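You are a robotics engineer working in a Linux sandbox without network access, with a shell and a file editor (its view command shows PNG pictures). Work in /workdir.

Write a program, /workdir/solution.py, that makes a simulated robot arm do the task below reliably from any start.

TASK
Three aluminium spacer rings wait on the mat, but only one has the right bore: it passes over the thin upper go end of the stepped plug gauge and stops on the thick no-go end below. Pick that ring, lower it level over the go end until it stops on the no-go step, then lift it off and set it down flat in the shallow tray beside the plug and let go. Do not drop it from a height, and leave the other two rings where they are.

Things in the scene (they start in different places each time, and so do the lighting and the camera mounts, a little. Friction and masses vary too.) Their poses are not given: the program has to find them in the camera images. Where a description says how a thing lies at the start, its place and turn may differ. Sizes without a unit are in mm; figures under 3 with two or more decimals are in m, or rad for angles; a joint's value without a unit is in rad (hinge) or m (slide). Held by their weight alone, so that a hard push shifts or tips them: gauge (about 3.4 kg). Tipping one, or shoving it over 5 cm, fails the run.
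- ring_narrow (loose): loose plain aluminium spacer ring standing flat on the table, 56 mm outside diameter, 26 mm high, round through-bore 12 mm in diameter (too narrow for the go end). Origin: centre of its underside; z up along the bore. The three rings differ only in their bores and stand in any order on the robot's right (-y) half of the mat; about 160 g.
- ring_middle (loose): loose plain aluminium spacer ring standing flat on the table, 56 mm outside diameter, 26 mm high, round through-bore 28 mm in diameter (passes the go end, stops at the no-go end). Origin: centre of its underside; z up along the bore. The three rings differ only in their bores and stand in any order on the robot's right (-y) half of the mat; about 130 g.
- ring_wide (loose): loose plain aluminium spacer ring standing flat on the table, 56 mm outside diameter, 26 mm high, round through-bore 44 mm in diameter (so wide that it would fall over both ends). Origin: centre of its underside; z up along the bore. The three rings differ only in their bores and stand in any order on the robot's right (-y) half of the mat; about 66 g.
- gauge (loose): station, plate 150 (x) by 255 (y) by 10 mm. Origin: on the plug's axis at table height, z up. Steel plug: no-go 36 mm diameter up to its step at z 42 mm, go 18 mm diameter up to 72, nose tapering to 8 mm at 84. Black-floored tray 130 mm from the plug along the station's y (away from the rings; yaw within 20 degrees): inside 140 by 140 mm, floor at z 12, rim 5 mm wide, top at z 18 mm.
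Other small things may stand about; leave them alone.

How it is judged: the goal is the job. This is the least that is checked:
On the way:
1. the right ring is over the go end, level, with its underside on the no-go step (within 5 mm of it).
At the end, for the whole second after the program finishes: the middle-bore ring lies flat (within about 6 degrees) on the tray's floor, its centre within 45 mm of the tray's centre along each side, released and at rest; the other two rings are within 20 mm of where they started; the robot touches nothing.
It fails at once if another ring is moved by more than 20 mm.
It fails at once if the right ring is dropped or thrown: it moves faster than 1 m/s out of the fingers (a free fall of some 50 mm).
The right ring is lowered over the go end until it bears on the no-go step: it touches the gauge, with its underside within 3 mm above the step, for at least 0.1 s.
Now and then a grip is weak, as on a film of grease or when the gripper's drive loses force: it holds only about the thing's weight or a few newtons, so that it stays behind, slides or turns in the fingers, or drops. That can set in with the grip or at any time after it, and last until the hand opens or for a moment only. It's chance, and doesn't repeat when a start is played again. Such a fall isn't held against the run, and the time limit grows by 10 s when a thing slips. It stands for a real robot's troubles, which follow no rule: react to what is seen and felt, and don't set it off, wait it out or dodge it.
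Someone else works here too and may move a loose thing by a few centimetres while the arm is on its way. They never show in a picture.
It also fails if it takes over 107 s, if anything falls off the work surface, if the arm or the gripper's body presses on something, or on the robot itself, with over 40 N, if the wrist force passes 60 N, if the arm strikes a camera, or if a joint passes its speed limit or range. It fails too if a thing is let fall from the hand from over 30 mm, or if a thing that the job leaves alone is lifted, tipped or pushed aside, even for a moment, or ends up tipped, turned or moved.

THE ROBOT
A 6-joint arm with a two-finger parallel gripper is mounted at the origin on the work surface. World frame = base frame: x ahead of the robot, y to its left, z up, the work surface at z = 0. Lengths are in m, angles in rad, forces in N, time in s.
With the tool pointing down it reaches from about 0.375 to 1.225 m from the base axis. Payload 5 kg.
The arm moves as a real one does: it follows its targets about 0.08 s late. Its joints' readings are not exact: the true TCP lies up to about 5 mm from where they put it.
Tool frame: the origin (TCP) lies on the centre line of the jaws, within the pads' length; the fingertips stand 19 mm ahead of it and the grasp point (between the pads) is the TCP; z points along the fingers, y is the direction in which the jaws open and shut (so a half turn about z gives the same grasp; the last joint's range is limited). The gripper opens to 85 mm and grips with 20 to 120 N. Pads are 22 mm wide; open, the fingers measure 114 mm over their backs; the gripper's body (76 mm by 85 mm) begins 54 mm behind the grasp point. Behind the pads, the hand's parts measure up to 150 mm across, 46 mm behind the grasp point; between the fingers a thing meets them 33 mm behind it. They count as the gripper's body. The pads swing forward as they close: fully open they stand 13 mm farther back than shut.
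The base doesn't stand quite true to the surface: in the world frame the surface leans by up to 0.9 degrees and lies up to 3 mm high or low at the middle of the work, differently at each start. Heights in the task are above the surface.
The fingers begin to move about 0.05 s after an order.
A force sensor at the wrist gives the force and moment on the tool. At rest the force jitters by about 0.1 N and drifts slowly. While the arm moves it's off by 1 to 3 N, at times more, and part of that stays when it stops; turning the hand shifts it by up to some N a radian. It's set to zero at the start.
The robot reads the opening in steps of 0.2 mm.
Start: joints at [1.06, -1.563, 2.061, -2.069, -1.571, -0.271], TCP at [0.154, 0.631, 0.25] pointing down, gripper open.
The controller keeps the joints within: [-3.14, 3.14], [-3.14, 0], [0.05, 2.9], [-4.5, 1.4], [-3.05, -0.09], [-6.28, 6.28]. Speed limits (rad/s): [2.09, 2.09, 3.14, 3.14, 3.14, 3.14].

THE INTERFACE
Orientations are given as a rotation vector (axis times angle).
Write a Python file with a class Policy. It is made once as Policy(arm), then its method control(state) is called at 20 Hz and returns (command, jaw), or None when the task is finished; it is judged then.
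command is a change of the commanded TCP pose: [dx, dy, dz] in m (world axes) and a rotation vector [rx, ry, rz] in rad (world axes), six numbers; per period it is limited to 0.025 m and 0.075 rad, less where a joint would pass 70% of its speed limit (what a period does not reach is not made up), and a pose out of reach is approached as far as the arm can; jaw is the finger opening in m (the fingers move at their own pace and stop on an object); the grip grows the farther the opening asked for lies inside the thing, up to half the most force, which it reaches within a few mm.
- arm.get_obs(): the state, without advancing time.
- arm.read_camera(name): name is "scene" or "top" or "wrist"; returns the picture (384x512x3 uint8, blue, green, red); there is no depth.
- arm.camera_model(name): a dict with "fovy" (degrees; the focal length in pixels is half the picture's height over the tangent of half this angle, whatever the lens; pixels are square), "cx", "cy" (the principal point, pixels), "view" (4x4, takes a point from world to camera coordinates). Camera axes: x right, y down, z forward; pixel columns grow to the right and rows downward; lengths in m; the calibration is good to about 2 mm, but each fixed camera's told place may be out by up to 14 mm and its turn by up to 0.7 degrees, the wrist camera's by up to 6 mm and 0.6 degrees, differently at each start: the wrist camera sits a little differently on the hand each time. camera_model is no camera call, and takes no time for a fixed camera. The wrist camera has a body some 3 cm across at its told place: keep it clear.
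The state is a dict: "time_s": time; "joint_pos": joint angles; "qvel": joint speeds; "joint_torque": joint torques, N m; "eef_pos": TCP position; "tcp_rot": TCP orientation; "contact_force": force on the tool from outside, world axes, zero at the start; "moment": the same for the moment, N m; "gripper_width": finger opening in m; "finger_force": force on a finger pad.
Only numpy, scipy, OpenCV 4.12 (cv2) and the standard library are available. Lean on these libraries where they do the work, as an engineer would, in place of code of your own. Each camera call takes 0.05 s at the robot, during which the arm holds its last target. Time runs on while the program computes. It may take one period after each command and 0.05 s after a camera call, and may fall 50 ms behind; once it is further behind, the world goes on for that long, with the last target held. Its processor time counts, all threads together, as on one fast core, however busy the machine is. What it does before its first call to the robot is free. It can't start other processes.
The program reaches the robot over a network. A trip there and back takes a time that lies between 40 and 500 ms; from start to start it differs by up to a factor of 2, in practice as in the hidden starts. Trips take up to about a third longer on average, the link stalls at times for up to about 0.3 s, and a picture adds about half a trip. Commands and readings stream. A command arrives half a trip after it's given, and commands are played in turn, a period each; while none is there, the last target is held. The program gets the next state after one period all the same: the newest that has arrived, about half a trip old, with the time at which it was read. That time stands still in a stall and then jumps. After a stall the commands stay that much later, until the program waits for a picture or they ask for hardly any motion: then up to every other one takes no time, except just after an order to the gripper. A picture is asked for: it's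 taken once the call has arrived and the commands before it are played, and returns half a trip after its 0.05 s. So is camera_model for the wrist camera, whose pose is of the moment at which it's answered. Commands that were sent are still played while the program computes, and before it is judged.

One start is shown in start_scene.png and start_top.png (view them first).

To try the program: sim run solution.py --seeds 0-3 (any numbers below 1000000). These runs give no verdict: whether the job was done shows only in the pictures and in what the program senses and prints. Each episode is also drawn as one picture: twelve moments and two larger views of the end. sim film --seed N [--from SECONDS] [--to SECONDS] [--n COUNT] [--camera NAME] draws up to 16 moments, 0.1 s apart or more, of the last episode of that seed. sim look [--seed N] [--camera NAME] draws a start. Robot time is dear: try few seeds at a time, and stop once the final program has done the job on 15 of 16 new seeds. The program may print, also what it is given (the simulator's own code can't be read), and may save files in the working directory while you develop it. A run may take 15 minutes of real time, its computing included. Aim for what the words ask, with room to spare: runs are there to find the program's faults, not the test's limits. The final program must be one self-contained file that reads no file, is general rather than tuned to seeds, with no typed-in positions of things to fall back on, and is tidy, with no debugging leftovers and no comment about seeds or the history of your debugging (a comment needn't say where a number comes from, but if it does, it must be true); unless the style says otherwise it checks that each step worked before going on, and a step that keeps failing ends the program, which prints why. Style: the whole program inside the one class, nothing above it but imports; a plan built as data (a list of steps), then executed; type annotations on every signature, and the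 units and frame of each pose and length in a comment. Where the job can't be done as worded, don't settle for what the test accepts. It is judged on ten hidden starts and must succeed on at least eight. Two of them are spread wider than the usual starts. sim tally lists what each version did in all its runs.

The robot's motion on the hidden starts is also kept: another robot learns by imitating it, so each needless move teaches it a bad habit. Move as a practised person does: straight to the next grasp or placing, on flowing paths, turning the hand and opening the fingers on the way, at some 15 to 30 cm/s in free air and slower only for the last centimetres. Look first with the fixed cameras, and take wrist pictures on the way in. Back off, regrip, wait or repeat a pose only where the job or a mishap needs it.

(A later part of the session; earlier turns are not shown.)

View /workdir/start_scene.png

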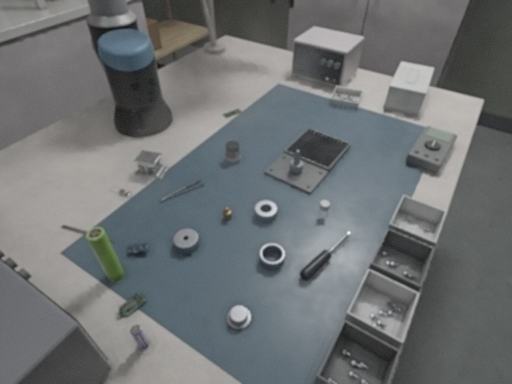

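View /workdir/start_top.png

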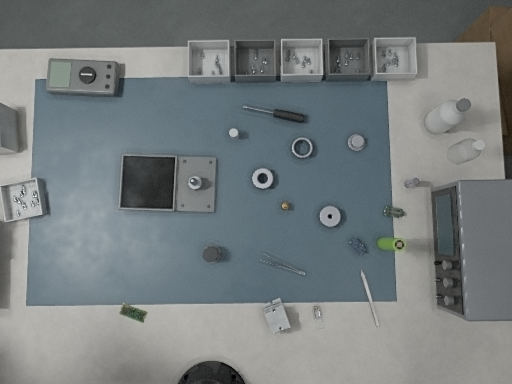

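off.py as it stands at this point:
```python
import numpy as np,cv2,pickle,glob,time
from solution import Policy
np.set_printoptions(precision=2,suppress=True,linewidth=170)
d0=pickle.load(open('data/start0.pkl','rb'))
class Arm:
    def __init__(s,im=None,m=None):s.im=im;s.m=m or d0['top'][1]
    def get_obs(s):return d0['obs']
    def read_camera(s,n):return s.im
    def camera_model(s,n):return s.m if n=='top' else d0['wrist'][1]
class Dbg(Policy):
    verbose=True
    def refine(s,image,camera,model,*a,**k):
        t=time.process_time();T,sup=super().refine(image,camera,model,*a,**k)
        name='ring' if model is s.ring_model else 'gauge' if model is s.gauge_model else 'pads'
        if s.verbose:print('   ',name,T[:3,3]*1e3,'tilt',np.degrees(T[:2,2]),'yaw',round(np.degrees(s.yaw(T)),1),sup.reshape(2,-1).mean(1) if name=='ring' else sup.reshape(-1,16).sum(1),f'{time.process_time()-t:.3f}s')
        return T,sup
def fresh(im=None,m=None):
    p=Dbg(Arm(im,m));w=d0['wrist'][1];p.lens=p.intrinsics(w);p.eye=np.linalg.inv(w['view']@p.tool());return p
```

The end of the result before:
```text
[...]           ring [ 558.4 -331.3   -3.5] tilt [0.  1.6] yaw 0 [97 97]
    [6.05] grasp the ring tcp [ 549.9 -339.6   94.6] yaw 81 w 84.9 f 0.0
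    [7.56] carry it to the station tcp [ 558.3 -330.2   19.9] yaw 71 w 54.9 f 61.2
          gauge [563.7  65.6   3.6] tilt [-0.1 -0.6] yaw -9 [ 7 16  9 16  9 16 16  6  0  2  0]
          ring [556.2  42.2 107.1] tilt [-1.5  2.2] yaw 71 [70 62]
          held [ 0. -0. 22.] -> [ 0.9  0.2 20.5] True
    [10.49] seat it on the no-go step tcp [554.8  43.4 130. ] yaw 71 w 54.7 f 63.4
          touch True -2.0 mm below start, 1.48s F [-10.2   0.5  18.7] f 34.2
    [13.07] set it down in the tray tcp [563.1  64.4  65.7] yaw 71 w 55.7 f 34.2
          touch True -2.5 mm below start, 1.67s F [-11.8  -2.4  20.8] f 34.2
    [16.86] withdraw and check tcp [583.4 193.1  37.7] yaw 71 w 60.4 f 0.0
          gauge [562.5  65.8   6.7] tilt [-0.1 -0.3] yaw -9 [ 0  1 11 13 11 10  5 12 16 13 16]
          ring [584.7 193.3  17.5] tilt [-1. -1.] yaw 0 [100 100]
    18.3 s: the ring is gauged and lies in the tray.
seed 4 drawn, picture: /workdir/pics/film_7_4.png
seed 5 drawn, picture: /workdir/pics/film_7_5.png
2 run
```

View /workdir/pics/film_7_4.png

```bash
cd /workdir; cat > show.py <<'E'
import sys,pickle,numpy as np,cv2
from off import *
rows=[]
for t in sys.argv[1:]:
    pics,log,m=pickle.load(open(f'data/r_{t}.pkl','rb'))
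    rows+=[q[1] for q in pics if q[0]=='wrist']
while len(rows)%3:rows.append(rows[0]*0)
cv2.imwrite('v.png',np.vstack([np.hstack(rows[i:i+3]) for i in range(0,len(rows),3)]))
E
cat > tr.py <<'E'
import sys,pickle,numpy as np
np.set_printoptions(precision=1,suppress=True,linewidth=170)
pics,log,m=pickle.load(open(f'data/r_{sys.argv[1]}.pkl','rb'))
for st,T,j,c in log:
    if float(sys.argv[2])<=st['time_s']<=float(sys.argv[3]):print(f"{st['time_s']:.2f}",c[:8],T[:3,3]*1e3,st['eef_pos']*1e3,f"{j*1e3:.1f} {st['gripper_width']*1e3:.1f} {st['finger_force']:.1f}",st['contact_force'])
E
python3 show.py 478_37 552_328; python3 tr.py 478_37 6 7.2; python3 tr.py 552_328 10.3 17
```

View /workdir/v.png

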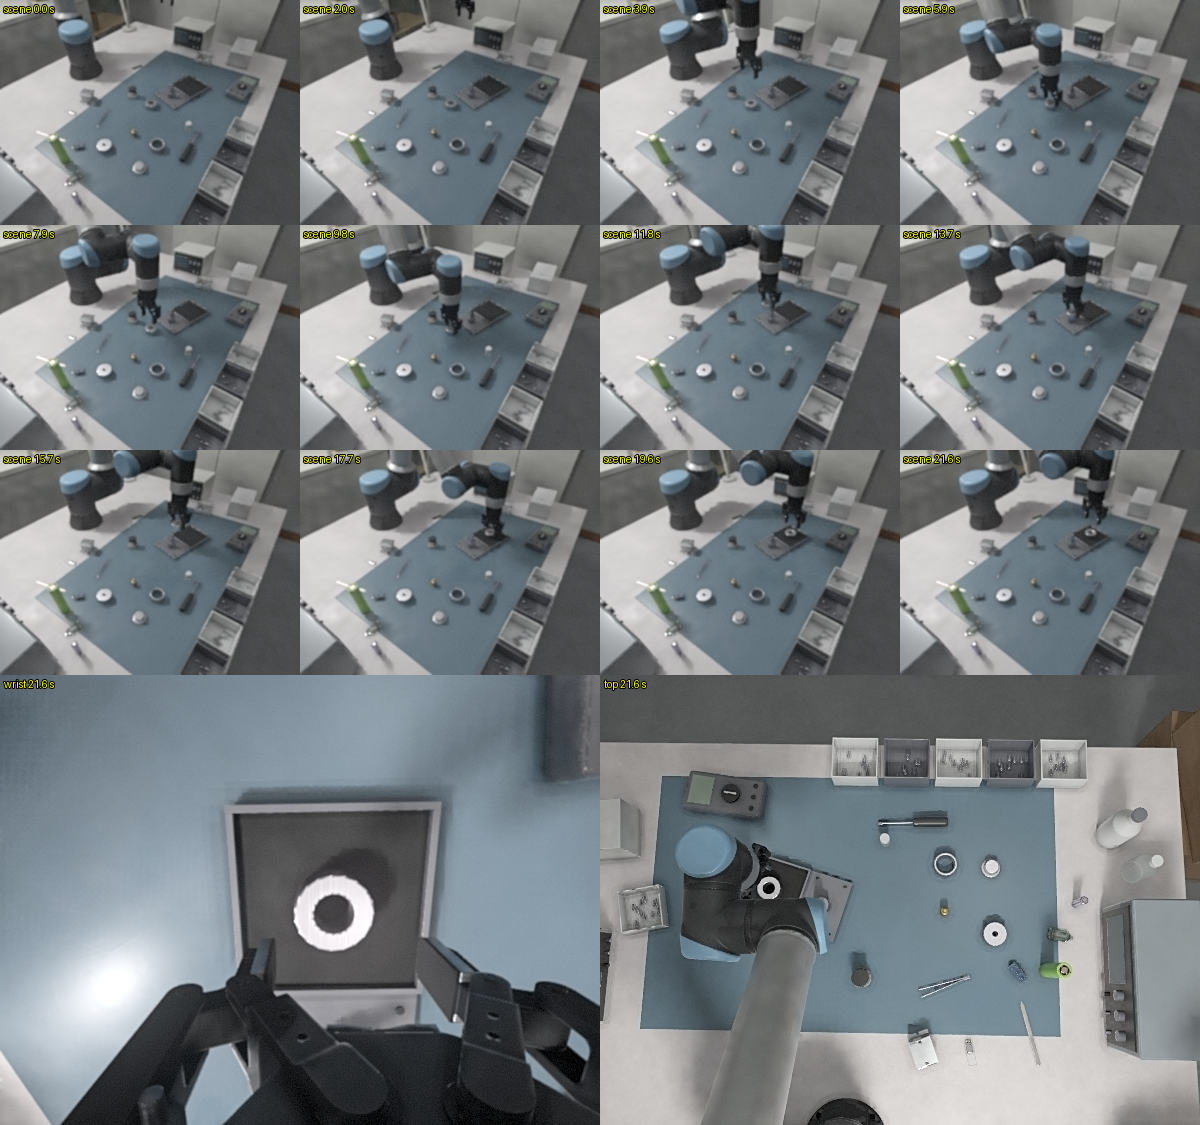

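```text
6.00 grasp th [486.8 -38.7  26.4] [486.7 -38.7  37.8] 46.0 69.9 0.0 [-0.  -0.6 -0.3]
6.05 grasp th [486.8 -38.7  26.4] [486.7 -38.7  33.7] 46.0 69.9 0.0 [ 0.7  0.3 -0.9]
6.08 grasp th [486.8 -38.7  26.4] [486.7 -38.7  31.3] 46.0 69.9 0.0 [-0.1  0.1 -0.5]
6.12 grasp th [486.8 -38.7  26.4] [486.7 -38.7  29.4] 46.0 69.9 0.0 [ 0. -0. -1.]
6.15 grasp th [486.8 -38.7  26.4] [486.7 -38.7  28.1] 46.0 69.9 0.0 [ 0.2  0.1 -1.2]
6.21 grasp th [486.8 -38.7  26.4] [486.6 -38.7  26.8] 46.0 69.9 0.0 [ 0.4  0.4 -0.4]
6.29 grasp th [486.8 -38.7  26.4] [486.7 -38.7  26.4] 46.0 65.4 0.0 [0.2 0.  0. ]
6.34 grasp th [486.8 -38.7  26.4] [486.8 -38.7  26.4] 46.0 58.1 0.0 [ 0.2 -0.   0.2]
6.38 carry it [486.8 -38.7  26.7] [487.2 -38.9  26.7] 46.0 54.3 60.0 [ 0.7  0.7 18.7]
6.42 carry it [486.8 -38.7  27.7] [487.4 -39.   26.9] 46.0 54.2 60.8 [-0.4  0.4 11.8]
6.49 carry it [486.8 -38.7  29.9] [487.4 -39.   26.9] 46.0 54.2 60.8 [-0.1  0.3 11. ]
6.53 carry it [486.8 -38.7  33.7] [487.4 -39.   26.9] 46.0 54.2 60.8 [-0.1  0.2 10.8]
6.59 carry it [486.8 -38.7  38.9] [487.3 -38.9  26.8] 46.0 53.2 69.0 [ 1.1 -0.4  6. ]
6.64 carry it [486.8 -38.7  45.7] [487.1 -38.9  26.7] 46.0 54.2 27.7 [ 0.  -0.1 -0.7]
6.68 carry it [486.8 -38.7  53.9] [486.9 -38.8  26.5] 46.0 54.3 12.3 [ 0.3 -0.1  0.8]
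6.74 carry it [486.8 -38.7  63.7] [486.8 -38.7  26.6] 46.0 54.3 9.8 [ 0.1  0.2 -1.1]
6.79 carry it [486.8 -38.7  74.9] [486.7 -38.7  27.3] 46.0 54.3 9.3 [ 0.   0.2 -1.9]
6.84 carry it [486.9 -38.5  87.2] [486.6 -38.7  28.9] 46.0 54.3 8.9 [ 0.5  0.4 -1.8]
6.90 carry it [487.6 -36.5  99.3] [486.6 -38.6  32.5] 46.0 54.3 7.8 [ 0.8  0.6 -1.5]
6.93 carry it [489.2 -32.4 109.9] [486.6 -38.6  35.4] 46.0 54.3 7.0 [ 1.4  1.3 -0.8]
6.98 carry it [491.5 -26.1 118.4] [486.6 -38.6  41. ] 46.0 54.3 5.3 [ 2.   0.3 -1.4]
7.03 carry it [491.5 -26.1 118.4] [486.6 -38.7  48.2] 46.0 53.2 0.0 [ 0.4  0.1 -1.1]
7.08 reach fo [491.4 -26.3 118.3] [486.6 -38.7  55.3] 70.0 47.1 0.0 [-0.6 -0.4 -1.1]
7.12 reach fo [491.1 -27.2 117.9] [486.7 -38.7  65.2] 70.0 46.0 0.0 [ 0.5 -0.9 -2.3]
7.17 reach fo [490.4 -29.1 116.9] [486.8 -38.6  76.4] 70.0 46.0 0.0 [-0.5 -0.9 -0.3]
7.20 reach fo [489.3 -32.3 115.2] [486.9 -38.3  82.4] 70.0 46.0 0.0 [-0.8 -0.8 -0.7]
10.60 seat it  [555.3  44.6 130. ] [554.7  43.5 129.9] 55.6 54.7 63.4 [ 0.3 -0.2 -1.4]
10.65 seat it  [556.1  46.7 129.9] [554.7  43.5 129.9] 55.6 54.7 63.4 [ 0.3 -0.1 -1.4]
10.71 seat it  [557.5  50.2 129.7] [554.7  43.5 129.9] 55.6 54.7 63.4 [ 0.3 -0.1 -1.4]
10.76 seat it  [559.3  54.8 128.7] [554.7  43.5 129.9] 55.6 54.7 63.4 [ 0.4 -0.2 -1.3]
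10.81 seat it  [561.2  59.6 125.9] [554.7  43.5 129.9] 55.6 54.7 63.4 [ 0.4 -0.2 -1.4]
10.87 seat it  [562.5  62.9 121. ] [554.8  43.5 129.9] 55.6 54.7 63.4 [ 0.3 -0.3 -1.4]
10.92 seat it  [563.   64.2 115.7] [554.8  43.6 129.9] 55.6 55.7 34.1 [ 0.2 -0.1 -1.2]
10.95 seat it  [563.1  64.4 110.7] [554.8  43.7 129.9] 55.6 55.7 33.0 [ 0.2 -0.4 -1.3]
11.00 seat it  [563.1  64.4 106.2] [555.1  44.3 129.9] 55.6 55.7 32.9 [ 0.1 -0.7 -1.2]
11.06 seat it  [563.1  64.4 101.7] [555.9  46.3 129.8] 55.6 55.7 32.9 [ 0.6 -0.7 -1.1]
11.08 seat it  [563.1  64.4  97.2] [556.4  47.6 129.7] 55.6 55.7 32.9 [ 0.4 -0.5 -0.9]
11.13 seat it  [563.1  64.4  92.7] [557.8  51.1 129.3] 55.6 55.7 32.9 [-0.1 -0.3 -0.7]
11.22 seat it  [563.1  64.4  88.2] [560.9  58.2 126. ] 55.6 55.7 32.9 [ 0.8 -0.2 -0.7]
11.24 seat it  [563.1  64.4  83.7] [561.7  60.1 124.1] 55.6 55.7 32.9 [ 1.1  1.3 -0.8]
11.29 seat it  [563.1  64.4  79.2] [562.6  62.7 119.5] 55.6 55.7 32.9 [-0.   2.2 -2.1]
11.35 seat it  [563.1  64.4  75. ] [563.   64.  113.5] 55.6 55.7 32.9 [ 0.7  0.4 -1.6]
11.40 seat it  [563.1  64.4  71.7] [563.   64.3 108.7] 55.6 55.7 32.9 [-0.2  0.3 -1.9]
11.45 seat it  [563.1  64.4  69.7] [563.   64.4 104.1] 55.6 55.7 32.9 [-0.5  0.2 -1. ]
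11.47 seat it  [563.1  64.4  68.8] [563.   64.4 101.8] 55.6 55.7 32.9 [-0.7  0.2 -0.8]
11.50 seat it  [563.1  64.4  68.6] [563.   64.4  99.6] 55.6 55.7 32.9 [-0.2  0.7 -1.6]
11.58 seat it  [563.1  64.4  68.6] [563.   64.4  92.1] 55.6 55.7 32.9 [ 0.8  0.8 -1.5]
11.67 seat it  [563.1  64.4  68.6] [563.   64.4  84.6] 55.6 55.7 32.9 [ 0.4  0.3 -0.5]
11.71 seat it  [563.1  64.4  68.6] [563.   64.4  80.9] 55.6 55.7 32.9 [ 0.2 -0.8 -0.9]
11.76 seat it  [563.1  64.4  68.6] [563.   64.4  76.6] 55.6 55.7 32.9 [-0.5 -0.6 -2.3]
11.81 seat it  [563.1  64.4  68.6] [562.9  64.4  73.1] 55.6 55.7 32.9 [-0.5 -0.4 -2. ]
11.86 seat it  [563.1  64.4  68.6] [562.8  64.4  70.6] 55.6 55.7 32.9 [-0.1 -0.8 -1.9]
11.88 seat it  [563.1  64.4  68.5] [562.8  64.4  69.7] 55.6 55.7 32.9 [ 0.2 -0.7 -1.7]
11.93 seat it  [563.1  64.4  68.4] [562.8  64.4  68.8] 55.6 55.7 32.9 [ 0.3 -0.2 -1.7]
11.98 seat it  [563.1  64.4  68.2] [562.9  64.4  68.5] 55.6 55.7 32.9 [ 0.2 -0.  -1.5]
12.06 seat it  [563.1  64.4  68.1] [562.9  64.4  68.5] 55.6 55.7 32.9 [ 0.3  0.1 -1.4]
12.11 seat it  [563.1  64.4  67.9] [563.   64.4  68.5] 55.6 55.7 32.9 [ 0.5 -0.  -1.3]
12.16 seat it  [563.1  64.4  67.8] [563.   64.4  68.5] 55.6 55.7 32.9 [ 0.3 -0.1 -1.3]
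12.21 seat it  [563.1  64.4  67.6] [563.   64.4  68.5] 55.6 55.7 32.9 [ 0.3 -0.1 -1.3]
12.26 seat it  [563.1  64.4  67.5] [563.   64.4  68.5] 55.6 55.7 32.9 [ 0.2 -0.  -1.2]
12.31 seat it  [563.1  64.4  67.3] [563.   64.4  68.5] 55.6 55.7 32.9 [ 0.3  0.  -1.3]
12.36 seat it  [563.1  64.4  67.2] [563.   64.4  68.3] 55.6 55.7 32.9 [ 0.2 -0.  -1.3]
12.41 seat it  [563.1  64.4  67. ] [563.   64.4  68.2] 55.6 55.7 32.9 [ 0.3 -0.1 -1.2]
12.46 seat it  [563.1  64.4  66.9] [563.   64.4  68. ] 55.6 55.7 32.9 [ 0.3 -0.  -1.4]
12.50 seat it  [563.1  64.4  66.7] [563.   64.4  67.9] 55.6 55.7 32.9 [ 0.3 -0.1 -1.4]
12.55 seat it  [563.1  64.4  66.6] [563.   64.4  67.8] 55.6 55.7 32.9 [ 0.1 -0.2 -1.6]
12.58 seat it  [563.1  64.4  66.5] [563.   64.4  67.7] 55.6 55.7 32.9 [ 0.2 -0.1 -1.3]
12.63 seat it  [563.1  64.4  66.3] [563.   64.4  67.5] 55.6 55.7 32.9 [ 0.2 -0.3 -1.3]
12.71 seat it  [563.1  64.4  66.2] [563.   64.4  67.3] 55.6 55.7 32.9 [-0.  -0.1 -1.4]
12.75 seat it  [563.1  64.4  66. ] [563.   64.4  67.2] 55.6 55.7 32.9 [ 0.2 -0.1 -1.3]
12.81 seat it  [563.1  64.4  65.9] [563.   64.4  67. ] 55.6 55.7 32.9 [ 0.1 -0.1 -1.2]
12.86 seat it  [563.1  64.4  65.7] [563.   64.4  66.9] 55.6 55.7 33.0 [-0.4 -0.3  0.1]
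12.90 seat it  [563.1  64.4  65.7] [563.   64.4  66.8] 55.6 55.7 33.3 [-2.7 -0.1  3.8]
12.95 seat it  [563.1  64.4  65.7] [563.1  64.3  66.7] 55.6 55.7 33.6 [-5.  -0.   8.2]
13.00 seat it  [563.1  64.4  65.7] [563.1  64.3  66.7] 55.6 55.7 33.8 [-7.   0.1 11.7]
13.07 set it d [563.1  64.4  66. ] [563.1  64.3  66.6] 55.6 55.7 34.2 [-10.    0.4  17.3]
13.12 set it d [563.1  64.4  67. ] [563.1  64.3  66.5] 55.6 55.7 34.5 [-12.4   0.7  21.6]
13.14 set it d [563.1  64.4  69.3] [563.1  64.3  66.5] 55.6 55.7 34.6 [-13.    0.8  23.5]
13.19 set it d [563.1  64.4  73. ] [563.3  64.3  66.5] 55.6 55.7 34.6 [-11.9   0.8  23.6]
13.23 set it d [563.1  64.4  78.2] [563.4  64.3  66.4] 55.6 55.7 34.7 [-12.8   0.9  26.2]
13.31 set it d [563.1  64.4  85. ] [563.5  64.3  66.4] 55.6 55.7 34.8 [-12.9   0.8  27.1]
13.35 set it d [563.1  64.4  93.2] [563.5  64.3  66.4] 55.6 55.7 34.8 [-12.8   0.9  27.2]
13.39 set it d [563.1  64.4 102.6] [563.5  64.3  66.4] 55.6 55.7 34.8 [-12.9   0.7  27.1]
13.44 set it d [563.1  64.4 112. ] [563.5  64.3  66.5] 55.6 55.7 34.4 [-10.8   0.6  22.9]
13.49 set it d [563.1  64.7 120.5] [563.3  64.3  66.7] 55.6 55.7 32.9 [-1.6 -0.2  4.9]
13.56 set it d [563.5  67.1 127.4] [563.   64.4  68. ] 55.6 55.7 32.5 [-0.3 -0.3 -1.6]
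13.60 set it d [564.3  72.1 132. ] [562.8  64.4  70. ] 55.6 55.7 32.5 [-0.1  0.6 -2.2]
13.65 set it d [565.4  79.1 133.9] [562.8  64.4  73.8] 55.6 55.7 32.5 [-0.1 -0.3 -2.4]
13.70 set it d [566.8  87.9 134.1] [562.8  64.4  79.2] 55.6 55.7 32.5 [ 0.1 -0.2 -3.1]
13.73 set it d [568.4  98.  134.1] [562.8  64.4  83.6] 55.6 55.7 32.5 [ 1.1 -1.3 -2.6]
13.75 set it d [570.3 109.7 134.1] [562.8  64.4  86.1] 55.6 55.7 32.5 [ 1.1 -0.8 -1.8]
13.80 set it d [572.3 122.6 134.1] [562.8  64.4  94.3] 55.6 55.7 32.5 [-0.2 -0.4 -2.1]
13.91 set it d [574.5 136.2 134. ] [563.1  64.6 114. ] 55.6 55.7 32.5 [ 0.3 -0.8 -0.8]
13.96 set it d [576.6 149.7 132.8] [563.5  65.9 122. ] 55.6 55.7 32.5 [ 0.3 -1.4  0.1]
14.01 set it d [578.5 162.  129.5] [564.1  69.2 128.2] 55.6 55.7 32.5 [-0.1 -1.3  0.7]
14.06 set it d [580.2 172.4 124. ] [565.1  74.6 132.1] 55.6 55.7 32.5 [-0.6 -1.8 -0.9]
14.11 set it d [581.5 180.7 116.4] [566.3  82.  133.8] 55.6 55.7 32.5 [-1.1 -0.9 -0.4]
14.16 set it d [582.4 186.8 106.7] [567.6  91.1 134.2] 55.6 55.7 32.5 [-1.7 -1.4 -0.4]
14.22 set it d [583.1 190.7  95.9] [569.4 103.6 134.1] 55.6 55.7 32.5 [-0.7  0.1 -1.1]
14.27 set it d [583.4 192.5  85.2] [571.3 115.7 134. ] 55.6 55.7 32.5 [ 0.2 -0.6 -2.3]
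14.28 set it d [583.4 193.1  75.6] [572. 120. 134.] 55.6 55.7 32.5 [ 1.2 -0.7 -2. ]
14.33 set it d [583.4 193.1  67.6] [574.1 133.2 133.8] 55.6 55.7 32.5 [ 0.8 -0.3 -0.7]
14.42 set it d [583.4 193.1  61. ] [577.7 154.8 131. ] 55.6 55.7 32.5 [2.2 0.8 0.5]
14.46 set it d [583.4 193.1  55.6] [579.3 164.4 127.6] 55.6 55.7 32.5 [1.  0.9 0.1]
14.51 set it d [583.4 193.1  50.9] [580.9 174.2 121.6] 55.6 55.7 32.5 [0.5 1.8 0.4]
14.57 set it d [583.4 193.1  46.9] [582.2 183.  111.9] 55.6 55.7 32.5 [1.2 1.  0.2]
14.61 set it d [583.4 193.1  43.8] [582.9 187.4 103.6] 55.6 55.7 32.5 [ 0.8  1.2 -0.2]
14.66 set it d [583.4 193.1  42. ] [583.3 190.7  93. ] 55.6 55.7 32.5 [ 0.4  1.4 -0.9]
14.70 set it d [583.4 193.1  41.3] [583.2 192.2  84.3] 55.6 55.7 32.5 [ 0.3  1.6 -1.7]
14.75 set it d [583.4 193.1  41.1] [583.2 192.9  75. ] 55.6 55.7 32.5 [ 0.7  1.2 -2.1]
14.79 set it d [583.4 193.1  41.1] [583.2 193.1  68.3] 55.6 55.7 32.5 [ 0.4 -0.8 -2.6]
14.83 set it d [583.4 193.1  41.1] [583.2 193.1  62.5] 55.6 55.7 32.5 [ 0.3 -0.9 -1.5]
14.85 set it d [583.4 193.1  41.1] [583.2 193.1  60.5] 55.6 55.7 32.5 [ 0.3 -1.  -1.6]
14.90 set it d [583.4 193.1  41.1] [583.2 193.1  55. ] 55.6 55.7 32.5 [ 0.  -0.9 -3. ]
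15.01 set it d [583.4 193.1  41.1] [583.2 193.1  46.1] 55.6 55.7 32.5 [ 0.6  0.6 -1.7]
15.06 set it d [583.4 193.1  41.1] [583.1 193.1  43.3] 55.6 55.7 32.5 [ 0.1  0.6 -2.2]
15.10 set it d [583.4 193.1  40.9] [583.1 193.1  42. ] 55.6 55.7 32.5 [ 0.2  0.4 -2.1]
15.15 set it d [583.4 193.1  40.8] [583.2 193.1  41.2] 55.6 55.7 32.5 [ 0.1 -0.  -1.7]
15.20 set it d [583.4 193.1  40.6] [583.2 193.1  40.9] 55.6 55.7 32.5 [-0.2 -0.1 -1.5]
15.26 set it d [583.4 193.1  40.5] [583.3 193.1  40.9] 55.6 55.7 32.5 [-0.2 -0.1 -1.4]
15.26 set it d [583.4 193.1  40.3] [583.3 193.1  40.9] 55.6 55.7 32.5 [-0.2 -0.1 -1.4]
15.26 set it d [583.4 193.1  40.2] [583.3 193.1  40.9] 55.6 55.7 32.5 [-0.2 -0.1 -1.4]
15.40 set it d [583.4 193.1  40. ] [583.3 193.1  41. ] 55.6 55.7 32.5 [ 0.1 -0.1 -1.5]
15.45 set it d [583.4 193.1  39.9] [583.4 193.1  40.9] 55.6 55.7 32.5 [ 0.  -0.1 -1.4]
15.51 set it d [583.4 193.1  39.7] [583.3 193.1  40.9] 55.6 55.7 32.5 [-0.  -0.1 -1.6]
15.54 set it d [583.4 193.1  39.6] [583.3 193.1  40.8] 55.6 55.7 32.5 [-0.1 -0.1 -1.4]
15.59 set it d [583.4 193.1  39.6] [583.3 193.1  40.8] 55.6 55.7 32.5 [-0.  -0.1 -1.4]
15.65 set it d [583.4 193.1  39.4] [583.3 193.1  40.6] 55.6 55.7 32.5 [ 0.1 -0.2 -1.4]
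15.71 set it d [583.4 193.1  39.3] [583.3 193.1  40.5] 55.6 55.7 32.5 [ 0.  -0.2 -1.6]
15.76 set it d [583.4 193.1  39.1] [583.3 193.1  40.3] 55.6 55.7 32.5 [-0.1 -0.  -1.5]
15.81 set it d [583.4 193.1  39. ] [583.3 193.1  40.2] 55.6 55.7 32.5 [ 0.1 -0.2 -1.4]
15.86 set it d [583.4 193.1  38.8] [583.3 193.1  40. ] 55.6 55.7 32.5 [ 0.2 -0.2 -1.4]
15.91 set it d [583.4 193.1  38.7] [583.3 193.1  39.9] 55.6 55.7 32.5 [-0.2 -0.1 -1.4]
15.96 set it d [583.4 193.1  38.5] [583.4 193.1  39.7] 55.6 55.7 32.5 [-0.2 -0.  -1.5]
16.01 set it d [583.4 193.1  38.4] [583.3 193.1  39.5] 55.6 55.7 32.5 [-0.  -0.2 -1.4]
16.06 set it d [583.4 193.1  38.2] [583.3 193.1  39.4] 55.6 55.7 32.5 [-0.1 -0.3 -1.3]
16.08 set it d [583.4 193.1  38.1] [583.3 193.1  39.3] 55.6 55.7 32.5 [ 0.1 -0.1 -1.2]
16.13 set it d [583.4 193.1  38. ] [583.3 193.1  39.2] 55.6 55.7 32.5 [ 0.1 -0.2 -1.4]
16.21 set it d [583.4 193.1  37.8] [583.3 193.1  39. ] 55.6 55.7 32.5 [ 0.1 -0.3 -1.4]
16.23 set it d [583.4 193.1  37.7] [583.3 193.1  38.9] 55.6 55.7 32.6 [-0.5 -0.5 -0.3]
16.27 set it d [583.4 193.1  37.7] [583.4 193.1  38.8] 55.6 55.7 32.9 [-2.2 -1.2  2.9]
16.37 set it d [583.4 193.1  37.7] [583.4 193.1  38.7] 55.6 55.7 33.6 [-7.4 -1.8 11.9]
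16.41 set it d [583.4 193.1  37.7] [583.4 193.1  38.6] 55.6 55.7 33.9 [-9.5 -2.3 15.5]
16.46 set it d [583.4 193.1  37.7] [583.4 193.1  38.6] 70.0 55.7 34.2 [-11.6  -2.5  19.4]
16.51 set it d [583.4 193.1  37.7] [583.4 193.1  38.5] 70.0 55.7 34.5 [-13.3  -2.9  22.5]
16.56 set it d [583.4 193.1  37.7] [583.4 193.1  38.5] 70.0 55.7 34.7 [-13.4  -3.2  25. ]
16.61 set it d [583.4 193.1  37.7] [583.6 193.1  38.4] 70.0 55.7 34.7 [-13.2  -2.8  25.7]
16.63 set it d [583.4 193.1  37.7] [583.6 193.1  38.4] 70.0 55.7 34.9 [-14.1  -2.7  27.6]
16.68 set it d [583.4 193.1  37.7] [583.7 193.1  38.4] 70.0 55.7 35.0 [-14.1  -2.7  28.6]
16.74 set it d [583.4 193.1  37.7] [583.8 193.1  38.4] 70.0 55.7 35.0 [-14.3  -2.6  28.5]
16.81 set it d [583.4 193.1  37.7] [583.8 193.1  38.4] 70.0 55.7 35.0 [-14.3  -2.8  28.4]
16.86 withdraw [583.4 193.1  37.9] [583.6 193.1  38.2] 70.0 60.4 0.0 [-0.  -0.2  0.1]
16.88 withdraw [583.4 193.1  38.9] [583.6 193.1  38. ] 70.0 63.8 0.0 [ 0.2 -0.1 -0.1]
16.93 withdraw [583.4 193.1  41.2] [583.5 193.1  37.8] 70.0 69.5 0.0 [ 0.3 -0.1  0.3]
17.00 withdraw [583.4 193.1  44.9] [583.5 193.1  37.7] 70.0 69.9 0.0 [0.3 0.  0.2]
```

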